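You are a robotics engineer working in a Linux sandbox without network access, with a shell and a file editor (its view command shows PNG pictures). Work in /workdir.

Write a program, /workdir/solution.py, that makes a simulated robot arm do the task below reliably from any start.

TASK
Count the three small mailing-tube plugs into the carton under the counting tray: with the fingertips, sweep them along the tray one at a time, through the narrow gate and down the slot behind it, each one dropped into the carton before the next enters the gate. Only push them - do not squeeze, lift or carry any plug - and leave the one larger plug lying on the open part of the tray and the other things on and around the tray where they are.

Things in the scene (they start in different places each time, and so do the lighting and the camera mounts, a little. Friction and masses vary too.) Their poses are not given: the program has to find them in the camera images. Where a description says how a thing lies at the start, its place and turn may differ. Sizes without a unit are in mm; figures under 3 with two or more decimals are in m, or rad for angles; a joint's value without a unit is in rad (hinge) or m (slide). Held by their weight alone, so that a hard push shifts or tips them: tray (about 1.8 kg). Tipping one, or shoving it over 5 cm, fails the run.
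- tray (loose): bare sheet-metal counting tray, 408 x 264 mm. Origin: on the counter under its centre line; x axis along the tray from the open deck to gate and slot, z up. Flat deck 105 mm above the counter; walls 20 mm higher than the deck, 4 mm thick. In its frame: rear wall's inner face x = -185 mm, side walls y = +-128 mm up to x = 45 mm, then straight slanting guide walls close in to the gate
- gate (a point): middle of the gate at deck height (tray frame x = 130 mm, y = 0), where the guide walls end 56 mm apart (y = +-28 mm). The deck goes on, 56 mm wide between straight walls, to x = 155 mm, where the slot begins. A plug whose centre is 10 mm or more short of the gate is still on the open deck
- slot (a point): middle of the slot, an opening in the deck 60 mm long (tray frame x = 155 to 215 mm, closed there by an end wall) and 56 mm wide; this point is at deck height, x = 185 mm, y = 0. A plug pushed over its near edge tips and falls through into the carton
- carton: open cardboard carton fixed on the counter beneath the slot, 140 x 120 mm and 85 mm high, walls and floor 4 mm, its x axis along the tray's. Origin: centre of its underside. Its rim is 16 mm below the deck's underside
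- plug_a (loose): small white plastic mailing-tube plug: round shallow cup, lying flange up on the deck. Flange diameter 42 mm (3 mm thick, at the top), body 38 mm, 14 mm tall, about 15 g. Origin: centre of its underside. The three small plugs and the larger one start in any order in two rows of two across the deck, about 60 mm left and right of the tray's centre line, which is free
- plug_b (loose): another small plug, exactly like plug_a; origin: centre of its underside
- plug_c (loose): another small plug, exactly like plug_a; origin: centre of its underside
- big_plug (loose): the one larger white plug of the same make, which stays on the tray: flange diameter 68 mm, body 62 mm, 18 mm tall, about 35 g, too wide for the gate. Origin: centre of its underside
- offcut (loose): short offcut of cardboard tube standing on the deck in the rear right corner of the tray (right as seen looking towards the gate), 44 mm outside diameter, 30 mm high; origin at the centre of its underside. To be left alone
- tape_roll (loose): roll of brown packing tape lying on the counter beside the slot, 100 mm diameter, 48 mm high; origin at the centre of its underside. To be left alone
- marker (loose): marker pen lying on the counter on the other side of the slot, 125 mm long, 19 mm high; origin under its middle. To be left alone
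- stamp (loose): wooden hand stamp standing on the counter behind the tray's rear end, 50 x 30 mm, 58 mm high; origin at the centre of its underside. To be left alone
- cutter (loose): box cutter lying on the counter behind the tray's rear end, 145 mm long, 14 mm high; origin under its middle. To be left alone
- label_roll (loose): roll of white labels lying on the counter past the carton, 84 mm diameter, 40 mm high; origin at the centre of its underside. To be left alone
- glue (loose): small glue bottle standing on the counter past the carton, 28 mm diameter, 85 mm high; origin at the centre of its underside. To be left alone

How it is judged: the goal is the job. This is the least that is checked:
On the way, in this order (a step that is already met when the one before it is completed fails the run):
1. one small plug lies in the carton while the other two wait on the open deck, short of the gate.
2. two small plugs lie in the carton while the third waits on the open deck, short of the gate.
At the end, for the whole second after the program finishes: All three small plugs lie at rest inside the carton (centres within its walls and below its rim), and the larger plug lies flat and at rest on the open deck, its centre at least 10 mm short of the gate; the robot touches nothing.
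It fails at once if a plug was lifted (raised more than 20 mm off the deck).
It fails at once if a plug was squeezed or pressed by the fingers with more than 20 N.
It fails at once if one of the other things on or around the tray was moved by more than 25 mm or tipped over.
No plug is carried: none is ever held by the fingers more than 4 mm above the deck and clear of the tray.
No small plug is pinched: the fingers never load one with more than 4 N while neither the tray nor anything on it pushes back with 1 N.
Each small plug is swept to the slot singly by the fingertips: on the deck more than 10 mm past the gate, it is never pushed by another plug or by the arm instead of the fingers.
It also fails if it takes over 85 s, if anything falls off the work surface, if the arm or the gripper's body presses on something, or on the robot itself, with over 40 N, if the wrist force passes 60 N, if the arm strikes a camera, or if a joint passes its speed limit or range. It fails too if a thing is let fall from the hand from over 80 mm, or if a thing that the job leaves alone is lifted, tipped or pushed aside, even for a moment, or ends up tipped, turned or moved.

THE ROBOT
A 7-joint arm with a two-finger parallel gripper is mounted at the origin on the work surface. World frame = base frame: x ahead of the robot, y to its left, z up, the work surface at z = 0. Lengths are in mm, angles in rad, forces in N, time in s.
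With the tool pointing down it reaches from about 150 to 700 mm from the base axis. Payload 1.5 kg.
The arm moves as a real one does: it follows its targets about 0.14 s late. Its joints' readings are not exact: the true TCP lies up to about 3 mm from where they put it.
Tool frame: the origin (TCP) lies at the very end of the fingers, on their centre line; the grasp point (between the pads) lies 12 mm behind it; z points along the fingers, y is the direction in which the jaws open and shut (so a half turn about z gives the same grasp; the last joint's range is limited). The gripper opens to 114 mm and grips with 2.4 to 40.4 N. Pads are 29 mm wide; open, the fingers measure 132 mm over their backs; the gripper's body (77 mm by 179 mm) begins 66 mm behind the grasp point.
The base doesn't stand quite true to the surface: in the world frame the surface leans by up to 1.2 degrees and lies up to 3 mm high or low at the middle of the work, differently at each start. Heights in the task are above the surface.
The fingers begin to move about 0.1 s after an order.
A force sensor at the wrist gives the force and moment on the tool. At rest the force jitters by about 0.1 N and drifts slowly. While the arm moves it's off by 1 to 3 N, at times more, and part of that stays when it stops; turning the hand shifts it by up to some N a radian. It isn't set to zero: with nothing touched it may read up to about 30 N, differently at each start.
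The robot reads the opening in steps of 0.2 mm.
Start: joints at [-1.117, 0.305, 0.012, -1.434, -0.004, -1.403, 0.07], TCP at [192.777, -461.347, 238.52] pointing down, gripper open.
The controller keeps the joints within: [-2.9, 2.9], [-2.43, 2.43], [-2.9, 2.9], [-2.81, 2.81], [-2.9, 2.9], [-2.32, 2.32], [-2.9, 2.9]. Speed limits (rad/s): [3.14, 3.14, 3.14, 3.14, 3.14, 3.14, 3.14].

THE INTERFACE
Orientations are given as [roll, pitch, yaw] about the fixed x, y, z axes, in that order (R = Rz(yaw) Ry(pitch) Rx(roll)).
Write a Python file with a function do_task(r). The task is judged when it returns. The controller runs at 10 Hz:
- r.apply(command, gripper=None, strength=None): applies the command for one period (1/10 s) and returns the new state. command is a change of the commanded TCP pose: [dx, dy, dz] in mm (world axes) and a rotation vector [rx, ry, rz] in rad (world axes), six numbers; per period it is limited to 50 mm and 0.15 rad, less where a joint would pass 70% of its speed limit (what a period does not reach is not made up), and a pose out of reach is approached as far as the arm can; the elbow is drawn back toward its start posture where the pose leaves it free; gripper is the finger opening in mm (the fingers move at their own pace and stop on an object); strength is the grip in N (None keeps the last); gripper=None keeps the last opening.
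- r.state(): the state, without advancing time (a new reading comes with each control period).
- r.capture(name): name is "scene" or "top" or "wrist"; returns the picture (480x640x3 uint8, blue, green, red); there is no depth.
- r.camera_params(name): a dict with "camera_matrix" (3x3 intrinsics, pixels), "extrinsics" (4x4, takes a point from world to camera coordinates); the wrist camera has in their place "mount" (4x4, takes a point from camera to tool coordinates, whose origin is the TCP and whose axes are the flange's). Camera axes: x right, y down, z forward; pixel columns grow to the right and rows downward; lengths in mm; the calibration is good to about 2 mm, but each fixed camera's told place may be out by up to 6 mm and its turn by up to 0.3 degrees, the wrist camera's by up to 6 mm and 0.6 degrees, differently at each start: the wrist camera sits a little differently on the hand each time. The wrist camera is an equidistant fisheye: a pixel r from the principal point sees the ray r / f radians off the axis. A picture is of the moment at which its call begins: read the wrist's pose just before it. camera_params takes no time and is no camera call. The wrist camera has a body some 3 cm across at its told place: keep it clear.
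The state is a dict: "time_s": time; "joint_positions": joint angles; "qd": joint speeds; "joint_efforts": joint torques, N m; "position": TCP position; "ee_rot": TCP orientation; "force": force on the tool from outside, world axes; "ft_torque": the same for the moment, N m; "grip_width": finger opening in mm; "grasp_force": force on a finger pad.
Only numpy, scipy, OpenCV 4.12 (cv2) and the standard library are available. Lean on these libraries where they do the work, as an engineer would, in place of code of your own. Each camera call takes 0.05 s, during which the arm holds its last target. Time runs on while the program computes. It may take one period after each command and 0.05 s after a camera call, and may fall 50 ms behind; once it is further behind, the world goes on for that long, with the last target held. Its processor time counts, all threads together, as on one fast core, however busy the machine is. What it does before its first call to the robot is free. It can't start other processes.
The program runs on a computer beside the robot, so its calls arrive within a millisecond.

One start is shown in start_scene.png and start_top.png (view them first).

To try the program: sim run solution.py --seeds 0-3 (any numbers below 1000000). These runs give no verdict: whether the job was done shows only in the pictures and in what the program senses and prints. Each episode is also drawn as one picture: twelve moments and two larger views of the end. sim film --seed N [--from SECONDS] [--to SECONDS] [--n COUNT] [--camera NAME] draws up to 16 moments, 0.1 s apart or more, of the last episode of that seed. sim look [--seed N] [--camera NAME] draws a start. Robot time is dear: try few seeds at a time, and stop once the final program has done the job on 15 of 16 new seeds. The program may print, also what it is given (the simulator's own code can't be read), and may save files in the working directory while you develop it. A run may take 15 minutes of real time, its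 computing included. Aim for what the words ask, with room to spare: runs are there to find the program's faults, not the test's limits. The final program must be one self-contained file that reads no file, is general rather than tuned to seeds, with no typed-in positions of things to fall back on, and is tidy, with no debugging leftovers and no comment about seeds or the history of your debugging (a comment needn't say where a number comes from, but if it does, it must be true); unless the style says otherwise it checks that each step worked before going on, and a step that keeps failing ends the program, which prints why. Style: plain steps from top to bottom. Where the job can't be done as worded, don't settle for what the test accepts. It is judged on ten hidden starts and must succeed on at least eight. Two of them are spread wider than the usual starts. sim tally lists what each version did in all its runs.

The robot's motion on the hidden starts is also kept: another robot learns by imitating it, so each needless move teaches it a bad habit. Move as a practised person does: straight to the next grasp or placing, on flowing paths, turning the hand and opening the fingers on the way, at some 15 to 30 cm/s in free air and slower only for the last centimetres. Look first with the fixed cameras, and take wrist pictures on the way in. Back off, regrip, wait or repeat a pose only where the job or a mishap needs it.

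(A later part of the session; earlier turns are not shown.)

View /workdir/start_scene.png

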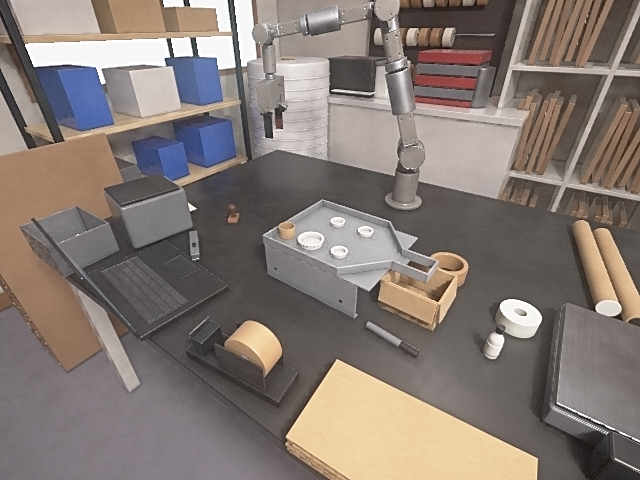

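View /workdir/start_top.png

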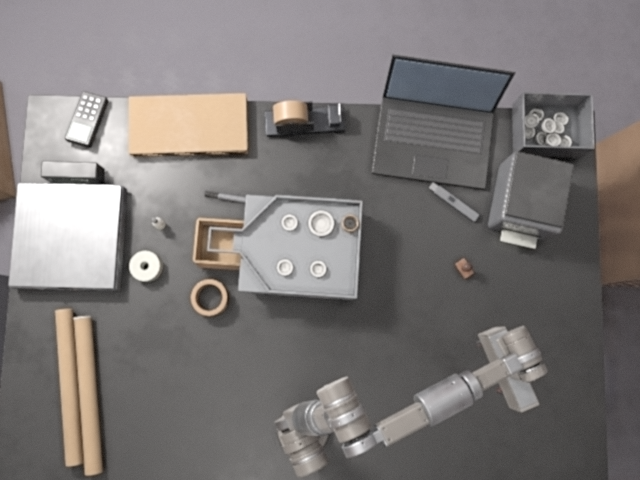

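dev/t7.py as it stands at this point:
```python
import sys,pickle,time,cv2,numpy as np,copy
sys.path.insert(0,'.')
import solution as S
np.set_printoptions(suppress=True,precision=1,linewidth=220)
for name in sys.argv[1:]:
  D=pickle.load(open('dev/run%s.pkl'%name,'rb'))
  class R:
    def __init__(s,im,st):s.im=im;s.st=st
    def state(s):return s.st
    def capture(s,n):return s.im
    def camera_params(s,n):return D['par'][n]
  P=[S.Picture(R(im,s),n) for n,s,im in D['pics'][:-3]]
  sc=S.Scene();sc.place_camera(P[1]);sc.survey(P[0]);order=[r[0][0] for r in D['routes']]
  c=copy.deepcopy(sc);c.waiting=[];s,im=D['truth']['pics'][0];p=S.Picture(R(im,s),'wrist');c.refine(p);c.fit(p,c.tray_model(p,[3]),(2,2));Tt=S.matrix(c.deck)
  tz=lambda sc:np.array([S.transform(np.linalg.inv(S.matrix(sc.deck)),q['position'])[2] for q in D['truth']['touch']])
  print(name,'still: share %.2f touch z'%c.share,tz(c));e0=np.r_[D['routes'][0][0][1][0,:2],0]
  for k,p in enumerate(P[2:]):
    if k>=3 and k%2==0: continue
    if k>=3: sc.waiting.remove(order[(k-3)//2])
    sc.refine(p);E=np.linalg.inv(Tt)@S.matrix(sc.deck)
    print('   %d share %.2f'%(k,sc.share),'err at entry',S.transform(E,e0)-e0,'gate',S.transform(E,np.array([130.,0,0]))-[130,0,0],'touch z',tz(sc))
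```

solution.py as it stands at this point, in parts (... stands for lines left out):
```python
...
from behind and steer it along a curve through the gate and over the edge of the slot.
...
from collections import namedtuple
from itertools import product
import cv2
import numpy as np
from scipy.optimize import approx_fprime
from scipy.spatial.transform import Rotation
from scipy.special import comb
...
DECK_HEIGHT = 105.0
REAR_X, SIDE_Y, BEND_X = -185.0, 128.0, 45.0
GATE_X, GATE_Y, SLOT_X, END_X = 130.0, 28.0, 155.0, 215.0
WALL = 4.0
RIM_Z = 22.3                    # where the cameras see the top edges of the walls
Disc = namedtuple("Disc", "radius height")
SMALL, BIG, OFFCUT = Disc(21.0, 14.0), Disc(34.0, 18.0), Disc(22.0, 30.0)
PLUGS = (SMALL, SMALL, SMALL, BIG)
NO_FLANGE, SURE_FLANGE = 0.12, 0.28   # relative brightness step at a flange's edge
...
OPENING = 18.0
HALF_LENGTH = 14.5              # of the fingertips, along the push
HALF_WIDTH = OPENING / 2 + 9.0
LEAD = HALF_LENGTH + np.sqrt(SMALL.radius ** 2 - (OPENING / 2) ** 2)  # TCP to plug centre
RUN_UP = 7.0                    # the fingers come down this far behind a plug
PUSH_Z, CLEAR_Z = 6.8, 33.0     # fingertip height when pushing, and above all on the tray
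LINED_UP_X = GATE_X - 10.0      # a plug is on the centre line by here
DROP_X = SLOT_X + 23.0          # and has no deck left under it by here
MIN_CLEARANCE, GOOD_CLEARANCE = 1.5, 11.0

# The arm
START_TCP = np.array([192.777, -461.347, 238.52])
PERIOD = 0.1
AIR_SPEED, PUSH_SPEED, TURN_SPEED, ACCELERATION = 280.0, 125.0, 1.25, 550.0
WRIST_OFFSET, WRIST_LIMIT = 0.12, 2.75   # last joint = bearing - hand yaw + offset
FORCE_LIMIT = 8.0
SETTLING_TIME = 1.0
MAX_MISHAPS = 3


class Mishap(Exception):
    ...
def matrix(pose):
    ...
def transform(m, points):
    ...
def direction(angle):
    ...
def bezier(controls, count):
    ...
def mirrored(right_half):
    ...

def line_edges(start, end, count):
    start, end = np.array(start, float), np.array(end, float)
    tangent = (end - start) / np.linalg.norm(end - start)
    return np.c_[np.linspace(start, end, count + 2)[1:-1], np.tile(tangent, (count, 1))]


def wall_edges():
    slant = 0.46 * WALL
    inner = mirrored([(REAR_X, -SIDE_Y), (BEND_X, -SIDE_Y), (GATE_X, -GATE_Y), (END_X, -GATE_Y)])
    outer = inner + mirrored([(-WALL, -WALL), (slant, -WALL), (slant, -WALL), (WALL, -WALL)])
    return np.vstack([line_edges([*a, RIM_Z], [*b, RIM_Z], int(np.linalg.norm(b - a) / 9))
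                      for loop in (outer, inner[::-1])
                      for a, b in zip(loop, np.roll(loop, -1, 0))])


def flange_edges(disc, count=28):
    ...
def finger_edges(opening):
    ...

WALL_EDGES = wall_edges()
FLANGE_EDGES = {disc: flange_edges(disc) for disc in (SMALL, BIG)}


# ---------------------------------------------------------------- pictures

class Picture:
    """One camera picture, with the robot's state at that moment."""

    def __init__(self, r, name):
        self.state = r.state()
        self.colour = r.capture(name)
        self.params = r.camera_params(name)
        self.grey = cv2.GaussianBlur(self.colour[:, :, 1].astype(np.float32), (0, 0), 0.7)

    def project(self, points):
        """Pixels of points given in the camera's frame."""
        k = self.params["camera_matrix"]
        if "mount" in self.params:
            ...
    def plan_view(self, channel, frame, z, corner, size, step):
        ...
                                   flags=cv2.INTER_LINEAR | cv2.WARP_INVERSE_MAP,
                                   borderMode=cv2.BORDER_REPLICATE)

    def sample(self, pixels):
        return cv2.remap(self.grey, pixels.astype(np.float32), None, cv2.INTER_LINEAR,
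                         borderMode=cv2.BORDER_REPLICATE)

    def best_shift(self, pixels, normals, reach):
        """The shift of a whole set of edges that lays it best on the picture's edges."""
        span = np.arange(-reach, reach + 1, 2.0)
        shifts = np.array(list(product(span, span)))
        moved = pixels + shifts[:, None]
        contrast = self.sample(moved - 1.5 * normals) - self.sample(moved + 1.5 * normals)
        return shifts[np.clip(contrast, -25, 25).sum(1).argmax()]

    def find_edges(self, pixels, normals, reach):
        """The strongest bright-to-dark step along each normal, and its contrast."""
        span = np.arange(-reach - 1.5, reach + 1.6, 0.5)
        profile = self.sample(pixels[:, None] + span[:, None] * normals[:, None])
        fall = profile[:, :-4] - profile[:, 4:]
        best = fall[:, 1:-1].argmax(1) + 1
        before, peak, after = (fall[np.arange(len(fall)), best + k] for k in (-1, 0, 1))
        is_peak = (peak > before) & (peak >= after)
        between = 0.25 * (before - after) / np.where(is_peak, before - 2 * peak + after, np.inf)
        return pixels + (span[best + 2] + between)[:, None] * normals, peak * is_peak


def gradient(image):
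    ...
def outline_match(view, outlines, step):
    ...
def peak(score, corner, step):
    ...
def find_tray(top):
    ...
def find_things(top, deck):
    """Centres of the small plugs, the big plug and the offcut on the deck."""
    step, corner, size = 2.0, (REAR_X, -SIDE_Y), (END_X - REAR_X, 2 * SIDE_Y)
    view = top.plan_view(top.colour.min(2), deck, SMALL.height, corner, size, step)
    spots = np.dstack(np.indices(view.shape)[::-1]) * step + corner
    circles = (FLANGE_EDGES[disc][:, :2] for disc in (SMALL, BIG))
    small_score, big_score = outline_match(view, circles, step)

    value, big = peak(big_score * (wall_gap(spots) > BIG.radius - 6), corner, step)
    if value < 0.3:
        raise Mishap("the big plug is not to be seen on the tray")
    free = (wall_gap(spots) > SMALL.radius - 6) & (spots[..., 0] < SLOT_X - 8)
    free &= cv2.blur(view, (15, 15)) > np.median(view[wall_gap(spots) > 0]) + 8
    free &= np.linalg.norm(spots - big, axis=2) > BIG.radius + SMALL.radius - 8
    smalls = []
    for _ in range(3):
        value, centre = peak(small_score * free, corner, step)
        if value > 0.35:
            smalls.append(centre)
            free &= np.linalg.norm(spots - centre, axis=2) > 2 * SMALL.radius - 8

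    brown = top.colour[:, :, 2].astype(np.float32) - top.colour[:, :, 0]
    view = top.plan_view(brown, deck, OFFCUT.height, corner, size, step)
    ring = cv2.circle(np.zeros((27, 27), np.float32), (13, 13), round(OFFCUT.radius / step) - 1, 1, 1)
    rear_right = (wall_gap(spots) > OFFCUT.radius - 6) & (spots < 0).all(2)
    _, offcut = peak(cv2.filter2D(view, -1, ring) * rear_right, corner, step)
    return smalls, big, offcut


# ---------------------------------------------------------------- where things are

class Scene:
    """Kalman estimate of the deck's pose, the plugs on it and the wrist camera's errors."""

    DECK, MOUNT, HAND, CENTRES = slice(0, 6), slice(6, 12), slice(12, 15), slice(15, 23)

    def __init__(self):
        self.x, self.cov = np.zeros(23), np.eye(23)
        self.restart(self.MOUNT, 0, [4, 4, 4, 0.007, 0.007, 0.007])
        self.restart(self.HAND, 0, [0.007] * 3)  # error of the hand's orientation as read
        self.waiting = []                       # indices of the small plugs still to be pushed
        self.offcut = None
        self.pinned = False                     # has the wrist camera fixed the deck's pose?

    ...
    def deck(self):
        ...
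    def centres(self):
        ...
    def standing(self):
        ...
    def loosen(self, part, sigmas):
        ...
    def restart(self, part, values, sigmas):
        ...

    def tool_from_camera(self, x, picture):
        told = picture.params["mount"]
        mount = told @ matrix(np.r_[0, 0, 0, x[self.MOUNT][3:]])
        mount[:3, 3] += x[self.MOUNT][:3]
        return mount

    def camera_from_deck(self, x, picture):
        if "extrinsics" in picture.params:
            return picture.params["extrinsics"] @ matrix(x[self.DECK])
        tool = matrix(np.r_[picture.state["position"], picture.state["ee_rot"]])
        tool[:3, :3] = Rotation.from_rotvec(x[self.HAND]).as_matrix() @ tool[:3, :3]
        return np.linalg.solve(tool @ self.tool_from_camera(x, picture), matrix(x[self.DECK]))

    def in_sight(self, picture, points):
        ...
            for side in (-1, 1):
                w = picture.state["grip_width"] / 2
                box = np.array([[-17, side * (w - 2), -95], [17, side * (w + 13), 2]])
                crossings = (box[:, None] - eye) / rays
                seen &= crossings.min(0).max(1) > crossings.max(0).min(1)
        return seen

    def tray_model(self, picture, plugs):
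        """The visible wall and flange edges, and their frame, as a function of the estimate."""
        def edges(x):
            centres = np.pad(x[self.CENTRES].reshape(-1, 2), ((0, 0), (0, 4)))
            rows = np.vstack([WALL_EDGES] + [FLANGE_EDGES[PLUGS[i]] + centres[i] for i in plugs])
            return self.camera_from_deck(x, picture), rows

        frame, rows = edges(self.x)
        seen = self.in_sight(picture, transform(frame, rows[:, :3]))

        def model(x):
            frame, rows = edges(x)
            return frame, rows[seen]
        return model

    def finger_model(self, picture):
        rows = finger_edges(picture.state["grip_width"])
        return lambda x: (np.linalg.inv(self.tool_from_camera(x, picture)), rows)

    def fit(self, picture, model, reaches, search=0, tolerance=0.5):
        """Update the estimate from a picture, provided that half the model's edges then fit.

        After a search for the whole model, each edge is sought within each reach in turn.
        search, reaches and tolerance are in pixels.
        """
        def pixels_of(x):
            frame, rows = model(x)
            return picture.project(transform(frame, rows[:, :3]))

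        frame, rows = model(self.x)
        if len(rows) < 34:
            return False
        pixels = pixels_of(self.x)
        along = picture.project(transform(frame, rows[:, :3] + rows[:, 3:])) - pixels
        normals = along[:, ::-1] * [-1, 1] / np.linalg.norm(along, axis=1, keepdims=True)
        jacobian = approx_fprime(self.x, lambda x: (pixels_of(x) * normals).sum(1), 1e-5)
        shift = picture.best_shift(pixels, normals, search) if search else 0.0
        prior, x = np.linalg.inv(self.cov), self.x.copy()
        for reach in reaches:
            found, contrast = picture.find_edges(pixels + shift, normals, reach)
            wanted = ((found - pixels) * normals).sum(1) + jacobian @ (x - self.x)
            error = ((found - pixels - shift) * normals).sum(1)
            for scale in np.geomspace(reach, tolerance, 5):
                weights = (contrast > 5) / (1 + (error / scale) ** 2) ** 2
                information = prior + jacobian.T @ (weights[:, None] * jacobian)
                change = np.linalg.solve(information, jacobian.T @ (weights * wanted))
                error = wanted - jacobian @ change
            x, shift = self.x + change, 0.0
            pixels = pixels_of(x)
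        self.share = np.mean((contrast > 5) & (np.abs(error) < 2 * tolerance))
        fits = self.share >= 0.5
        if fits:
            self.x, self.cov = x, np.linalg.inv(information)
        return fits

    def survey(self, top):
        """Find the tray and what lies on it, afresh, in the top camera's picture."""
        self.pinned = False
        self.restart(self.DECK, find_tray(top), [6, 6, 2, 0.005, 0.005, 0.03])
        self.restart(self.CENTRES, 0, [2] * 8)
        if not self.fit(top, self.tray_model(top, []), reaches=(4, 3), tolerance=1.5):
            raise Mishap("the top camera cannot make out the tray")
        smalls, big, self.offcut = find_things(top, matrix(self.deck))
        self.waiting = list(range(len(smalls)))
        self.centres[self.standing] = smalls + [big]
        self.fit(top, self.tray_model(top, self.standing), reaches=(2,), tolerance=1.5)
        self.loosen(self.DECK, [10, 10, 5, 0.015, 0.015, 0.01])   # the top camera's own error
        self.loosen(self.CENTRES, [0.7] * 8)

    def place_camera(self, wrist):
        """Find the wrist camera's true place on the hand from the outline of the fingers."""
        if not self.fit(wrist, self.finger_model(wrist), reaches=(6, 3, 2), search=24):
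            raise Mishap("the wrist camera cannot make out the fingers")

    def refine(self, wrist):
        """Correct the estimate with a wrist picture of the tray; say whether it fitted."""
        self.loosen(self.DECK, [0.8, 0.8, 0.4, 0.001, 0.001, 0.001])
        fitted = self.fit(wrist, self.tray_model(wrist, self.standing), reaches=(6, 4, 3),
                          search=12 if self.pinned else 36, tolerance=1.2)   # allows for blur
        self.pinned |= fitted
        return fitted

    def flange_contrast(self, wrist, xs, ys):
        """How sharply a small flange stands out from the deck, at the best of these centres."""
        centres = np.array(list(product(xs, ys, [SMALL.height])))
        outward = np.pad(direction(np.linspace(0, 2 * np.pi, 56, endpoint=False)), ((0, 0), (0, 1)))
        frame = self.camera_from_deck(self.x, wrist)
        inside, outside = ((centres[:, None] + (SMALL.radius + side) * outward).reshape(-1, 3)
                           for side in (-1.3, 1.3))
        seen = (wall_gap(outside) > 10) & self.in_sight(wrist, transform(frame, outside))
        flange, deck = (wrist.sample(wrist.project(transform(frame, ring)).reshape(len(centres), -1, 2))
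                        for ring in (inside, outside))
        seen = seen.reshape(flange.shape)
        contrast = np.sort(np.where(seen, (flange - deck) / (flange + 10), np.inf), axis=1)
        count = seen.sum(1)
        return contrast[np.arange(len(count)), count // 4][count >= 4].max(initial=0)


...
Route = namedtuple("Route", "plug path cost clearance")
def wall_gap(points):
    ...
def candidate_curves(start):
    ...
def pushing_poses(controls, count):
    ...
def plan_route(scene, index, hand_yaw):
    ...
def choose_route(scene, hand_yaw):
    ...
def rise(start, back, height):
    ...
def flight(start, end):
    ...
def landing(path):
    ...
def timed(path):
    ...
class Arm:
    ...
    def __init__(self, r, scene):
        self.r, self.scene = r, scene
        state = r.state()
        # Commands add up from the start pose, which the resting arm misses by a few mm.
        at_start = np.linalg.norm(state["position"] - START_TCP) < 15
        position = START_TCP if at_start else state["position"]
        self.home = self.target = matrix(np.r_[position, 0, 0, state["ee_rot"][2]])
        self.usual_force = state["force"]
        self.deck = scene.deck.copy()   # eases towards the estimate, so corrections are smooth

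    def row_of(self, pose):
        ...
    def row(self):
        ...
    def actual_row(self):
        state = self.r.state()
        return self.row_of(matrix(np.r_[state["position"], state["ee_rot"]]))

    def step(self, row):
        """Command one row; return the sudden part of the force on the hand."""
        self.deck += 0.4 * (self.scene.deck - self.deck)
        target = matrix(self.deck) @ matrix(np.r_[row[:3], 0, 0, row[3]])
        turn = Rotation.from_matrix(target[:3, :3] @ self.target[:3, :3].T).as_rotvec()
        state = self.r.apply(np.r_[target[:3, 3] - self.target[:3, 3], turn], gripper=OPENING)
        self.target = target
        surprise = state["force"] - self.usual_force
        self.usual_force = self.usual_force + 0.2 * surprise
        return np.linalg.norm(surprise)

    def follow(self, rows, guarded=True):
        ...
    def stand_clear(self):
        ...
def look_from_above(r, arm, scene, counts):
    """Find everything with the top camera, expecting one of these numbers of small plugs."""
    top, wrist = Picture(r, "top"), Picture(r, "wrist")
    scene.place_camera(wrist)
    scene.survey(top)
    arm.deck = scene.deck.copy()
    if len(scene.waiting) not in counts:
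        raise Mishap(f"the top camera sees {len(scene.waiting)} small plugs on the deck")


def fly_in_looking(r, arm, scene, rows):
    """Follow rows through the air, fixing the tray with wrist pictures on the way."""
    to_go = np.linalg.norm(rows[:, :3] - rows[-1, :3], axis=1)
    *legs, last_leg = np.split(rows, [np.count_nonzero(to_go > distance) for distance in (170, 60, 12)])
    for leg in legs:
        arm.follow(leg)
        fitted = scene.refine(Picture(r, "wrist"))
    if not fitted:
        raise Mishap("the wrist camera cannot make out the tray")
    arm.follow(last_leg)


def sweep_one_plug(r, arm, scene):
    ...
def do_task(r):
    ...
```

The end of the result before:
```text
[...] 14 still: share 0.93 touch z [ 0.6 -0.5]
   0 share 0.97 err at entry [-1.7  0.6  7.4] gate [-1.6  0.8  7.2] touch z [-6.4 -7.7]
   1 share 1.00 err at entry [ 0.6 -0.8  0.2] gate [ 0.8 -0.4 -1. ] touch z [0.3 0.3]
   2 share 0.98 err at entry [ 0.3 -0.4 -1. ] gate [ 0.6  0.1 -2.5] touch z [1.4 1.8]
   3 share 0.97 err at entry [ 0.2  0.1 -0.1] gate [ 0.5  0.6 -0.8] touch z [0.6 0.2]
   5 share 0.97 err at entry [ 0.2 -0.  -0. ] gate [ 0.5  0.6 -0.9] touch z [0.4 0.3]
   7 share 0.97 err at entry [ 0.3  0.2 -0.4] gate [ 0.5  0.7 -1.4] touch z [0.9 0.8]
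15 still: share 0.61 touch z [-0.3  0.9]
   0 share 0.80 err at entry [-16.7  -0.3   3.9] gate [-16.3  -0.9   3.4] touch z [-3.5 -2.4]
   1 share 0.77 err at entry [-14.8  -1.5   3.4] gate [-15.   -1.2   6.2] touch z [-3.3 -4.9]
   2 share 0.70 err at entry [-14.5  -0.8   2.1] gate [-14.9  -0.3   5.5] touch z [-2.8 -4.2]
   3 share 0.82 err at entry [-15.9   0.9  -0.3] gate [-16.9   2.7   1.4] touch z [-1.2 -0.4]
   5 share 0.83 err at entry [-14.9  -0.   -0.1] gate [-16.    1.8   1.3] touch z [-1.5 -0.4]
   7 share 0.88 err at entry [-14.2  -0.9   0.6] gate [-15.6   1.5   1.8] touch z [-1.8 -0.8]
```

```bash
cd /workdir; python3 - <<'E'
import sys,pickle,cv2,numpy as np,copy
sys.path.insert(0,'.')
import solution as S
np.set_printoptions(suppress=True,precision=2,linewidth=220)
ims=[]
D=pickle.load(open('dev/run15.pkl','rb'))
class R:
    def __init__(s,im,st):s.im=im;s.st=st
    def state(s):return s.st
    def capture(s,n):return s.im
    def camera_params(s,n):return D['par'][n]
for f in D['fits']: print(f[3][:6])
P=[S.Picture(R(im,s),n) for n,s,im in D['pics'][:-3]]
sc=S.Scene();sc.place_camera(P[1]);sc.survey(P[0]);sc.waiting=[]
s,im=D['truth']['pics'][0];p=S.Picture(R(im,s),'wrist');v=im.copy()
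for col in((0,0,255),(0,255,0)):
    fr,rows=sc.tray_model(p,[3])(sc.x)
    for q in p.project(S.transform(fr,rows[:,:3])): cv2.circle(v,np.int32(q),1,col,-1)
    sc.refine(p)
a=cv2.resize(v,None,fx=1.5,fy=1.5);b=cv2.resize(D['pics'][4][2],None,fx=1.5,fy=1.5)
D=pickle.load(open('dev/run11.pkl','rb'))
cv2.imwrite('a.png',np.vstack([np.hstack([a,b]),np.hstack([cv2.resize(D['pics'][k][2][120:360,100:420],None,fx=3,fy=3,interpolation=cv2.INTER_CUBIC) for k in(3,4)])]))
E
```

View /workdir/a.png

```text
[0. 0. 0. 0. 0. 0.]
[561.31  46.1  106.29  -0.    -0.     1.31]
[561.1   46.12 107.25  -0.    -0.     1.31]
[564.01  43.52 105.94  -0.01  -0.01   1.31]
[565.4   44.59 106.75  -0.    -0.02   1.31]
[564.66  44.88 106.15   0.01  -0.02   1.31]
[562.26  43.4  103.78   0.01  -0.01   1.32]
[563.43  44.04 103.97   0.01  -0.01   1.32]
[564.25  44.24 104.34   0.01  -0.01   1.32]
```

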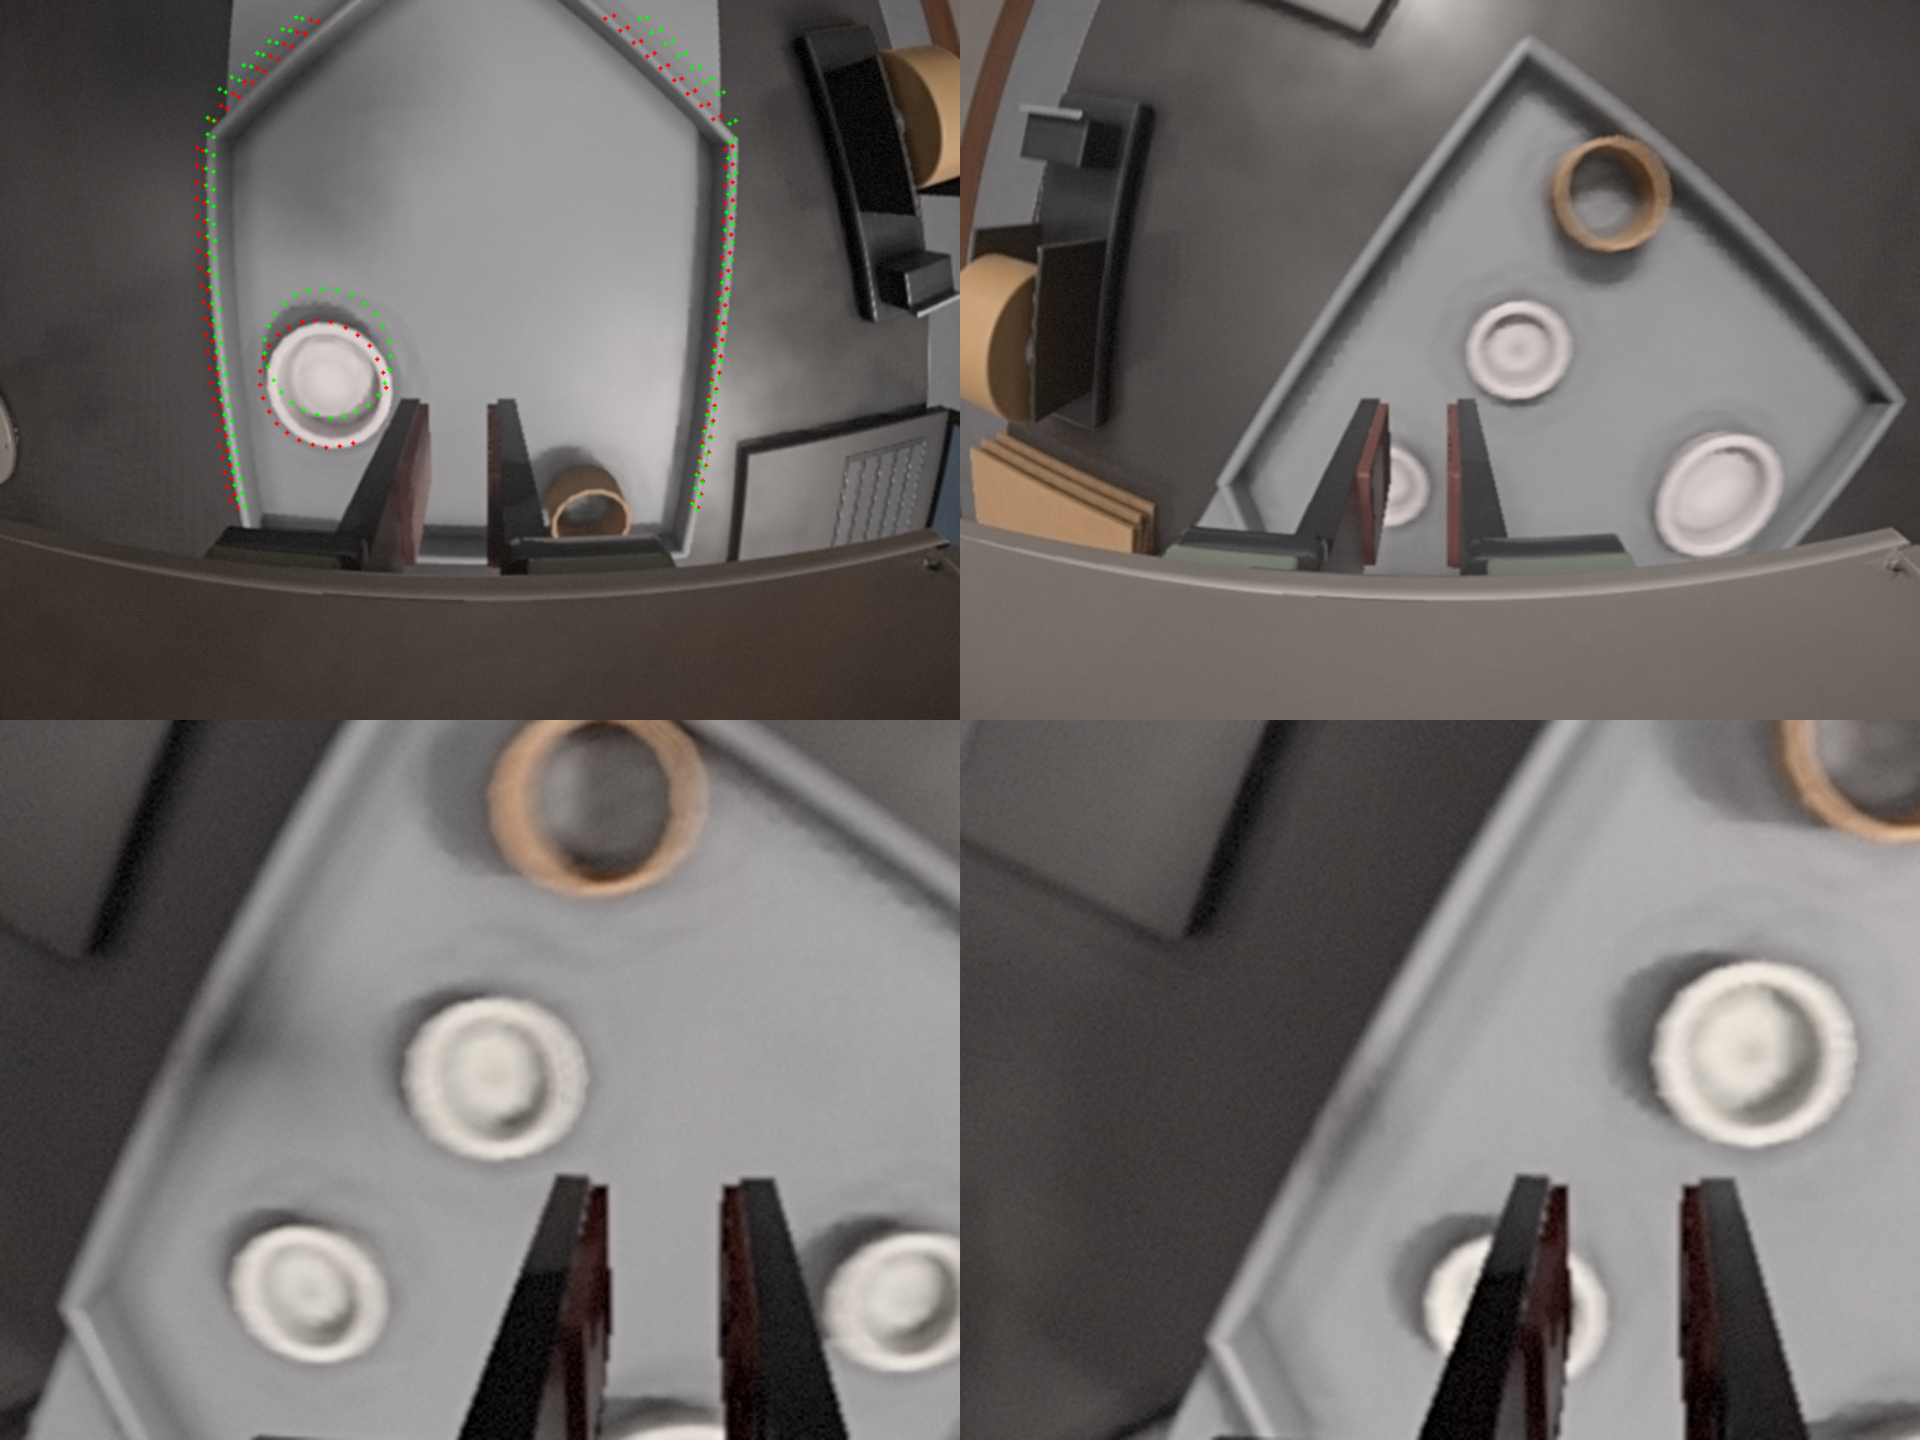

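```bash
cd /workdir; cp solution.py dev/v2.py; python3 - <<'E'
exec(open('dev/edit.py').read())
between('class Picture:',"        self.colour =",'''class Picture:
    """One camera picture, with the robot's state at that moment and a period earlier."""

    def __init__(self, r, name, earlier=None):
        self.state = r.state()
        self.earlier = earlier or self.state
''')
between("    def best_shift","    def find_edges",'''    def edge_score(self, pixels, normals):
        """How well each of several placings of a set of edges lies on the picture's edges."""
        contrast = self.sample(pixels - 2 * normals) - self.sample(pixels + 2 * normals)
        return np.clip(contrast, -25, 25).sum(1)

''')
rep('''    DECK, MOUNT, HAND, CENTRES = slice(0, 6), slice(6, 12), slice(12, 15), slice(15, 23)
''','''    DECK = slice(0, 6)          # pose of the deck frame
    MOUNT = slice(6, 12)        # error of the wrist camera's told place on the hand
    HAND = slice(12, 15)        # error of the hand's orientation as read
    CENTRES = slice(15, 23)     # the plugs' centres on the deck
    SWELL = slice(23, 24)       # how far motion blur widens bright shapes, per pixel of smear
''')
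rep("np.zeros(23), np.eye(23)","np.zeros(24), np.eye(24)")
rep("[0.007] * 3)  # error of the hand's orientation as read\n","[0.007] * 3)\n        self.restart(self.SWELL, 0.02, [0.03])\n")
rep("def camera_from_deck(self, x, picture):","def camera_from_deck(self, x, picture, state):")
rep('''np.r_[picture.state["position"], picture.state["ee_rot"]]''','''np.r_[state["position"], state["ee_rot"]]''')
rep("self.camera_from_deck(self.x, wrist)","self.camera_from_deck(self.x, wrist, wrist.state)")
between("    def tray_model","    def survey",'''    def tray_model(self, picture, plugs):
        """The visible wall and flange edges, as a function of the estimate and robot state."""
        def edges(x, state):
            centres = np.pad(x[self.CENTRES].reshape(-1, 2), ((0, 0), (0, 4)))
            rows = np.vstack([WALL_EDGES] + [FLANGE_EDGES[PLUGS[i]] + centres[i] for i in plugs])
            return moved_edges(self.camera_from_deck(x, picture, state), rows)

        seen = self.in_sight(picture, edges(self.x, picture.state)[:, :3])
        return lambda x, state: edges(x, state)[seen]

    def finger_model(self, picture):
        rows = finger_edges(picture.state["grip_width"])
        return lambda x, state: moved_edges(np.linalg.inv(self.tool_from_camera(x, picture)), rows)

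    def fit(self, picture, model, part, search, reaches, tolerance):
        """Update the estimate from a picture, provided that half the model's edges then fit.

        The position of that part of the estimate is first tried over +-search mm. Each edge
        is then sought within each reach in turn; reaches and tolerance are in pixels.
        """
        def pixels_of(x, state=picture.state):
            return picture.project(model(x, state)[:, :3])

        edges, pixels = model(self.x, picture.state), pixels_of(self.x)
        if len(edges) < 50:
            return False
        along = picture.project(edges[:, :3] + edges[:, 3:]) - pixels
        normals = along[:, ::-1] * [-1, 1] / np.linalg.norm(along, axis=1, keepdims=True)

        axes = np.eye(len(self.x))[part][:3]
        slopes = np.array([pixels_of(self.x + axis) - pixels for axis in axes])
        shifts = np.array(list(product(*(np.linspace(-s, s, n) for s, n in zip(search, (23, 23, 5))))))
        scores = picture.edge_score(pixels + np.tensordot(shifts, slopes, 1), normals)
        x = self.x + shifts[scores.argmax()] @ axes

        smear = np.abs(((pixels - pixels_of(self.x, picture.earlier)) * normals).sum(1))
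        tolerance = tolerance + TOL * smear

        def predicted(x):
            return pixels_of(x) + (x[self.SWELL] * smear)[:, None] * normals

        jacobian = approx_fprime(x, lambda x: (predicted(x) * normals).sum(1), 1e-5)
        prior = np.linalg.inv(self.cov)
        for reach in reaches:
            pixels = predicted(x)
            found, contrast = picture.find_edges(pixels, normals, reach)
            error = ((found - pixels) * normals).sum(1)
            wanted = error + jacobian @ (x - self.x)
            for scale in np.linspace(reach, tolerance, 5):
                weights = (contrast > 5) / (2 * tolerance * (1 + (error / scale) ** 2)) ** 2
                information = prior + jacobian.T @ (weights[:, None] * jacobian)
                change = np.linalg.solve(information, jacobian.T @ (weights * wanted))
                error = wanted - jacobian @ change
            x = self.x + change
        self.share = np.mean((contrast > 5) & (np.abs(error) < 2 * tolerance))
        fits = self.share >= 0.5
        if fits:
            self.x, self.cov = x, np.linalg.inv(information)
        return fits

''')
rep("def wall_edges():",'''def moved_edges(m, edges):
    return np.c_[transform(m, edges[:, :3]), edges[:, 3:] @ m[:3, :3].T]


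def wall_edges():''')
rep("self.tray_model(top, []), reaches=(4, 3), tolerance=1.5)","self.tray_model(top, []), self.DECK, (0, 0, 0), (4, 3), 1.5)")
rep("self.standing), reaches=(2,), tolerance=1.5)","self.standing), self.DECK, (0, 0, 0), (2,), 1.5)")
rep("self.finger_model(wrist), reaches=(6, 3, 2), search=24)","self.finger_model(wrist), self.MOUNT, (11, 11, 8), (4, 3, 2), 0.5)")
between("        fitted = self.fit(wrist","        self.pinned |=",'''        search = (5, 5, 3) if self.pinned else (26, 26, 9)
        fitted = self.fit(wrist, self.tray_model(wrist, self.standing), self.DECK, search, (5, 4, 3), TOL0)
''')
rep("PERIOD = 0.1\n","PERIOD = 0.1\nTOL, TOL0 = 0.03, 0.7\n")
rep("        self.usual_force = state[\"force\"]\n","        self.usual_force = state[\"force\"]\n        self.earlier = state            # the state before the last step\n")
rep("        state = self.r.apply(np.r_[target","        self.earlier = self.r.state()\n        state = self.r.apply(np.r_[target")
rep('scene.refine(Picture(r, "wrist"))','scene.refine(Picture(r, "wrist", arm.earlier))')
rep('''Picture(r, "wrist")
    scene.refine(wrist)''','''Picture(r, "wrist", arm.earlier)
    scene.refine(wrist)''')
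rep("shifts = np.array(list(product(*(np.linspace(-s, s, n) for s, n in zip(search, (23, 23, 5))))))","shifts = np.array(list(product(*(np.unique(np.linspace(-s, s, n)) for s, n in zip(search, (23, 23, 5))))))")
save()
E
cat > dev/t7.py <<'E'
import sys,pickle,time,cv2,numpy as np,copy,os
sys.path.insert(0,'.')
import solution as S
cv2.setNumThreads(1)
np.set_printoptions(suppress=True,precision=1,linewidth=220)
exec(os.environ.get('X',''))
for name in sys.argv[1:]:
  D=pickle.load(open('dev/run%s.pkl'%name,'rb'))
  class R:
    def __init__(s,im,st):s.im=im;s.st=st
    def state(s):return s.st
    def capture(s,n):return s.im
    def camera_params(s,n):return D['par'][n]
  L=[s for _,s in D['log']];t=np.array([s['time_s'] for s in L])
  P=[S.Picture(R(im,s),n,L[np.argmin(abs(t-s['time_s']))-1] if s['time_s']>.3 else None) for n,s,im in D['pics'][:-3]]
  sc=S.Scene();sc.place_camera(P[1]);sc.survey(P[0]);order=[r[0][0] for r in D['routes']]
  c=copy.deepcopy(sc);c.waiting=[];s,im=D['truth']['pics'][0];p=S.Picture(R(im,s),'wrist');c.refine(p);Tt=S.matrix(c.deck)
  tz=lambda sc:np.array([S.transform(np.linalg.inv(S.matrix(sc.deck)),q['position'])[2] for q in D['truth']['touch']])
  print(name,'still: share %.2f touch z'%c.share,tz(c));e0=np.r_[D['routes'][0][0][1][0,:2],0]
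  for k,p in enumerate(P[2:]):
    if k>=3 and k%2==0: continue
    if k>=3: sc.waiting.remove(order[(k-3)//2])
    t0=time.process_time();sc.refine(p);t0=time.process_time()-t0;E=np.linalg.inv(Tt)@S.matrix(sc.deck)
    if k in eval(os.environ.get('K','range(9)')):print('   %d share %.2f'%(k,sc.share),'err at entry',S.transform(E,e0)-e0,'gate',S.transform(E,np.array([130.,0,0]))-[130,0,0],'touch z',tz(sc),'swell %.3f %.0fms'%(sc.x[23],t0*1e3))
E
export OMP_NUM_THREADS=1; python3 dev/t7.py 11 13 14 15; for x in "S.TOL=0.06" "S.TOL=0.015" "S.TOL0=1.2"; do echo $x; X=$x K='(2,3)' python3 dev/t7.py 11 13 14 15; done
```

```text
11 still: share 0.97 touch z [ 0.2 -0.1]
   0 share 0.99 err at entry [ 3.  -2.9  0.1] gate [ 2.9 -2.8  0.5] touch z [-0.2 -0.6] swell 0.044 43ms
   1 share 1.00 err at entry [ 3.4 -2.6 -1. ] gate [ 3.4 -2.6 -1.4] touch z [1.  1.2] swell 0.056 98ms
   2 share 0.94 err at entry [ 2.9 -1.8 -1.4] gate [ 2.9 -1.7 -1.8] touch z [1.1 1.6] swell 0.057 60ms
   3 share 0.94 err at entry [ 1.9 -0.2 -1.3] gate [ 1.4  0.7 -0.4] touch z [0.4 0.3] swell 0.056 37ms
   5 share 0.94 err at entry [ 2.1 -0.8 -1.4] gate [ 1.5  0.2 -0.6] touch z [0.6 0.4] swell 0.056 32ms
   7 share 1.00 err at entry [ 2.  -0.9 -1.2] gate [ 1.4  0.2 -0.4] touch z [0.5 0.3] swell 0.055 32ms
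13 still: share 0.98 touch z [-0.3 -0.8]
   0 share 1.00 err at entry [ 1.2 -2.7 -1. ] gate [ 1.3 -2.9 -2.6] touch z [0.8 1.7] swell 0.012 65ms
   1 share 0.99 err at entry [ 1.6 -1.8 -0.9] gate [ 1.5 -1.6 -2. ] touch z [0.3 1.1] swell 0.013 79ms
   2 share 0.98 err at entry [ 1.9 -1.6 -1.1] gate [ 1.7 -1.3 -1.8] touch z [0.3 0.9] swell 0.015 72ms
   3 share 0.99 err at entry [ 1.3 -0.9 -1.3] gate [ 0.8 -0.1 -1.6] touch z [0.2 0.7] swell 0.015 53ms
   5 share 0.75 err at entry [ 1.  -1.3 -1.2] gate [ 0.5 -0.5 -1.5] touch z [0.1 0.6] swell 0.016 50ms
   7 share 0.71 err at entry [ 1.1 -1.4 -1.1] gate [ 0.7 -0.7 -1.3] touch z [-0.1  0.4] swell 0.016 52ms
14 still: share 0.99 touch z [ 0.6 -0.7]
   0 share 0.97 err at entry [-0.2 -1.3  3.2] gate [ 0.  -1.   2.8] touch z [-1.9 -3.5] swell 0.023 24ms
   1 share 1.00 err at entry [ 0.8 -1.2  0.9] gate [ 1.  -0.8  0.2] touch z [-0.3 -1. ] swell 0.025 34ms
   2 share 0.98 err at entry [ 0.6 -0.8 -0.7] gate [ 0.8 -0.4 -2.1] touch z [1.1 1.2] swell 0.020 39ms
   3 share 0.97 err at entry [ 0.3 -0.3  0. ] gate [ 0.5  0.1 -0.8] touch z [0.6 0.1] swell 0.019 33ms
   5 share 0.97 err at entry [ 0.2 -0.4  0.1] gate [ 0.4  0.  -0.9] touch z [0.4 0.1] swell 0.018 34ms
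   7 share 0.95 err at entry [-0.  -0.   0.1] gate [ 0.2  0.4 -1. ] touch z [0.5 0.2] swell 0.019 24ms
15 still: share 0.92 touch z [-0.3  1. ]
   0 share 0.99 err at entry [ 3.6 -1.3  1.6] gate [ 3.7 -1.6  1.5] touch z [-1.4 -0.4] swell 0.065 27ms
   1 share 1.00 err at entry [ 5.  -1.1  0.7] gate [ 4.8 -0.8  1.3] touch z [-0.5 -0.1] swell 0.080 38ms
   2 share 0.99 err at entry [ 4.3 -0.1 -0.5] gate [3.9 0.5 0.4] touch z [0.  0.7] swell 0.083 38ms
   3 share 0.95 err at entry [ 3.1  1.8 -1.3] gate [2.2 3.3 0.8] touch z [-0.2  0.3] swell 0.083 27ms
   5 share 0.90 err at entry [ 3.4  0.3 -0.9] gate [2.4 2.1 1.1] touch z [-0.4  0. ] swell 0.083 36ms
   7 share 0.68 err at entry [ 2.7 -0.1 -0.5] gate [1.5 1.9 1.5] touch z [-0.6 -0.4] swell 0.084 23ms
S.TOL=0.06
11 still: share 0.97 touch z [ 0.2 -0.1]
   2 share 0.94 err at entry [ 3.  -1.8 -1.1] gate [ 3.  -1.7 -1.5] touch z [1.  1.3] swell 0.056 58ms
   3 share 0.97 err at entry [ 2.1 -0.3 -1.4] gate [ 1.6  0.6 -0.5] touch z [0.4 0.3] swell 0.055 45ms
13 still: share 0.98 touch z [-0.3 -0.8]
   2 share 0.99 err at entry [ 1.9 -1.6 -1. ] gate [ 1.7 -1.3 -2. ] touch z [0.2 1. ] swell 0.017 47ms
   3 share 0.99 err at entry [ 1.4 -0.8 -1.3] gate [ 0.9  0.  -1.7] touch z [0.2 0.8] swell 0.017 33ms
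14 still: share 0.99 touch z [ 0.6 -0.7]
   2 share 0.98 err at entry [ 0.6 -0.8 -0.4] gate [ 0.8 -0.4 -1.5] touch z [0.9 0.7] swell 0.022 35ms
   3 share 0.97 err at entry [ 0.2 -0.3  0. ] gate [ 0.5  0.2 -0.8] touch z [0.6 0. ] swell 0.020 34ms
15 still: share 0.92 touch z [-0.3  1. ]
   2 share 0.99 err at entry [ 4.4 -0.1  0. ] gate [4.1 0.3 0.5] touch z [-0.2  0.6] swell 0.078 39ms
   3 share 0.97 err at entry [ 3.1  1.7 -1.1] gate [2.2 3.2 0.6] touch z [-0.3  0.5] swell 0.078 36ms
S.TOL=0.015
11 still: share 0.97 touch z [ 0.2 -0.1]
   2 share 0.94 err at entry [ 2.9 -1.8 -1.5] gate [ 2.8 -1.7 -2. ] touch z [1.1 1.7] swell 0.058 79ms
   3 share 0.89 err at entry [ 1.8 -0.2 -1.2] gate [ 1.3  0.7 -0.4] touch z [0.3 0.2] swell 0.057 66ms
13 still: share 0.98 touch z [-0.3 -0.8]
   2 share 0.94 err at entry [ 1.9 -1.7 -1.1] gate [ 1.7 -1.3 -1.8] touch z [0.3 0.9] swell 0.014 41ms
   3 share 0.97 err at entry [ 1.2 -0.9 -1.3] gate [ 0.7 -0.1 -1.6] touch z [0.2 0.7] swell 0.014 36ms
14 still: share 0.99 touch z [ 0.6 -0.7]
   2 share 0.98 err at entry [ 0.5 -0.8 -0.9] gate [ 0.8 -0.4 -2.4] touch z [1.3 1.5] swell 0.020 75ms
   3 share 0.97 err at entry [ 0.3 -0.3  0. ] gate [ 0.5  0.1 -0.9] touch z [0.6 0.1] swell 0.018 58ms
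15 still: share 0.92 touch z [-0.3  1. ]
   2 share 0.99 err at entry [ 4.1 -0.  -1. ] gate [ 3.8  0.6 -0. ] touch z [0.3 1.1] swell 0.086 74ms
   3 share 0.91 err at entry [ 3.   1.8 -1.4] gate [2.1 3.3 0.9] touch z [-0.2  0.2] swell 0.086 55ms
S.TOL0=1.2
11 still: share 0.97 touch z [ 0.3 -0.1]
   2 share 0.94 err at entry [ 3.  -1.7 -0.9] gate [ 2.9 -1.7 -1.3] touch z [0.9 1.2] swell 0.057 44ms
   3 share 0.97 err at entry [ 2.2 -0.2 -1.2] gate [ 1.7  0.6 -0.4] touch z [0.5 0.3] swell 0.056 35ms
13 still: share 0.99 touch z [-0.2 -0.4]
   2 share 0.99 err at entry [ 1.7 -1.7 -1. ] gate [ 1.5 -1.4 -1.4] touch z [0.2 0.9] swell 0.016 42ms
   3 share 0.99 err at entry [ 1.2 -0.9 -1.4] gate [ 0.7 -0.  -1.2] touch z [0.1 0.8] swell 0.017 25ms
14 still: share 0.99 touch z [ 0.7 -0.6]
   2 share 0.98 err at entry [ 0.4 -0.8 -0.2] gate [ 0.6 -0.5 -1.3] touch z [0.9 0.6] swell 0.019 39ms
   3 share 0.97 err at entry [ 0.1 -0.3  0.2] gate [ 0.4  0.1 -0.7] touch z [0.6 0.1] swell 0.018 32ms
15 still: share 0.94 touch z [-0.3  1.3]
   2 share 1.00 err at entry [ 4.3 -0.2 -0.1] gate [3.9 0.3 0.9] touch z [-0.2  0.5] swell 0.081 45ms
   3 share 0.97 err at entry [ 3.1  1.6 -1.2] gate [2.3 3.  1. ] touch z [-0.3  0.5] swell 0.081 39ms
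```

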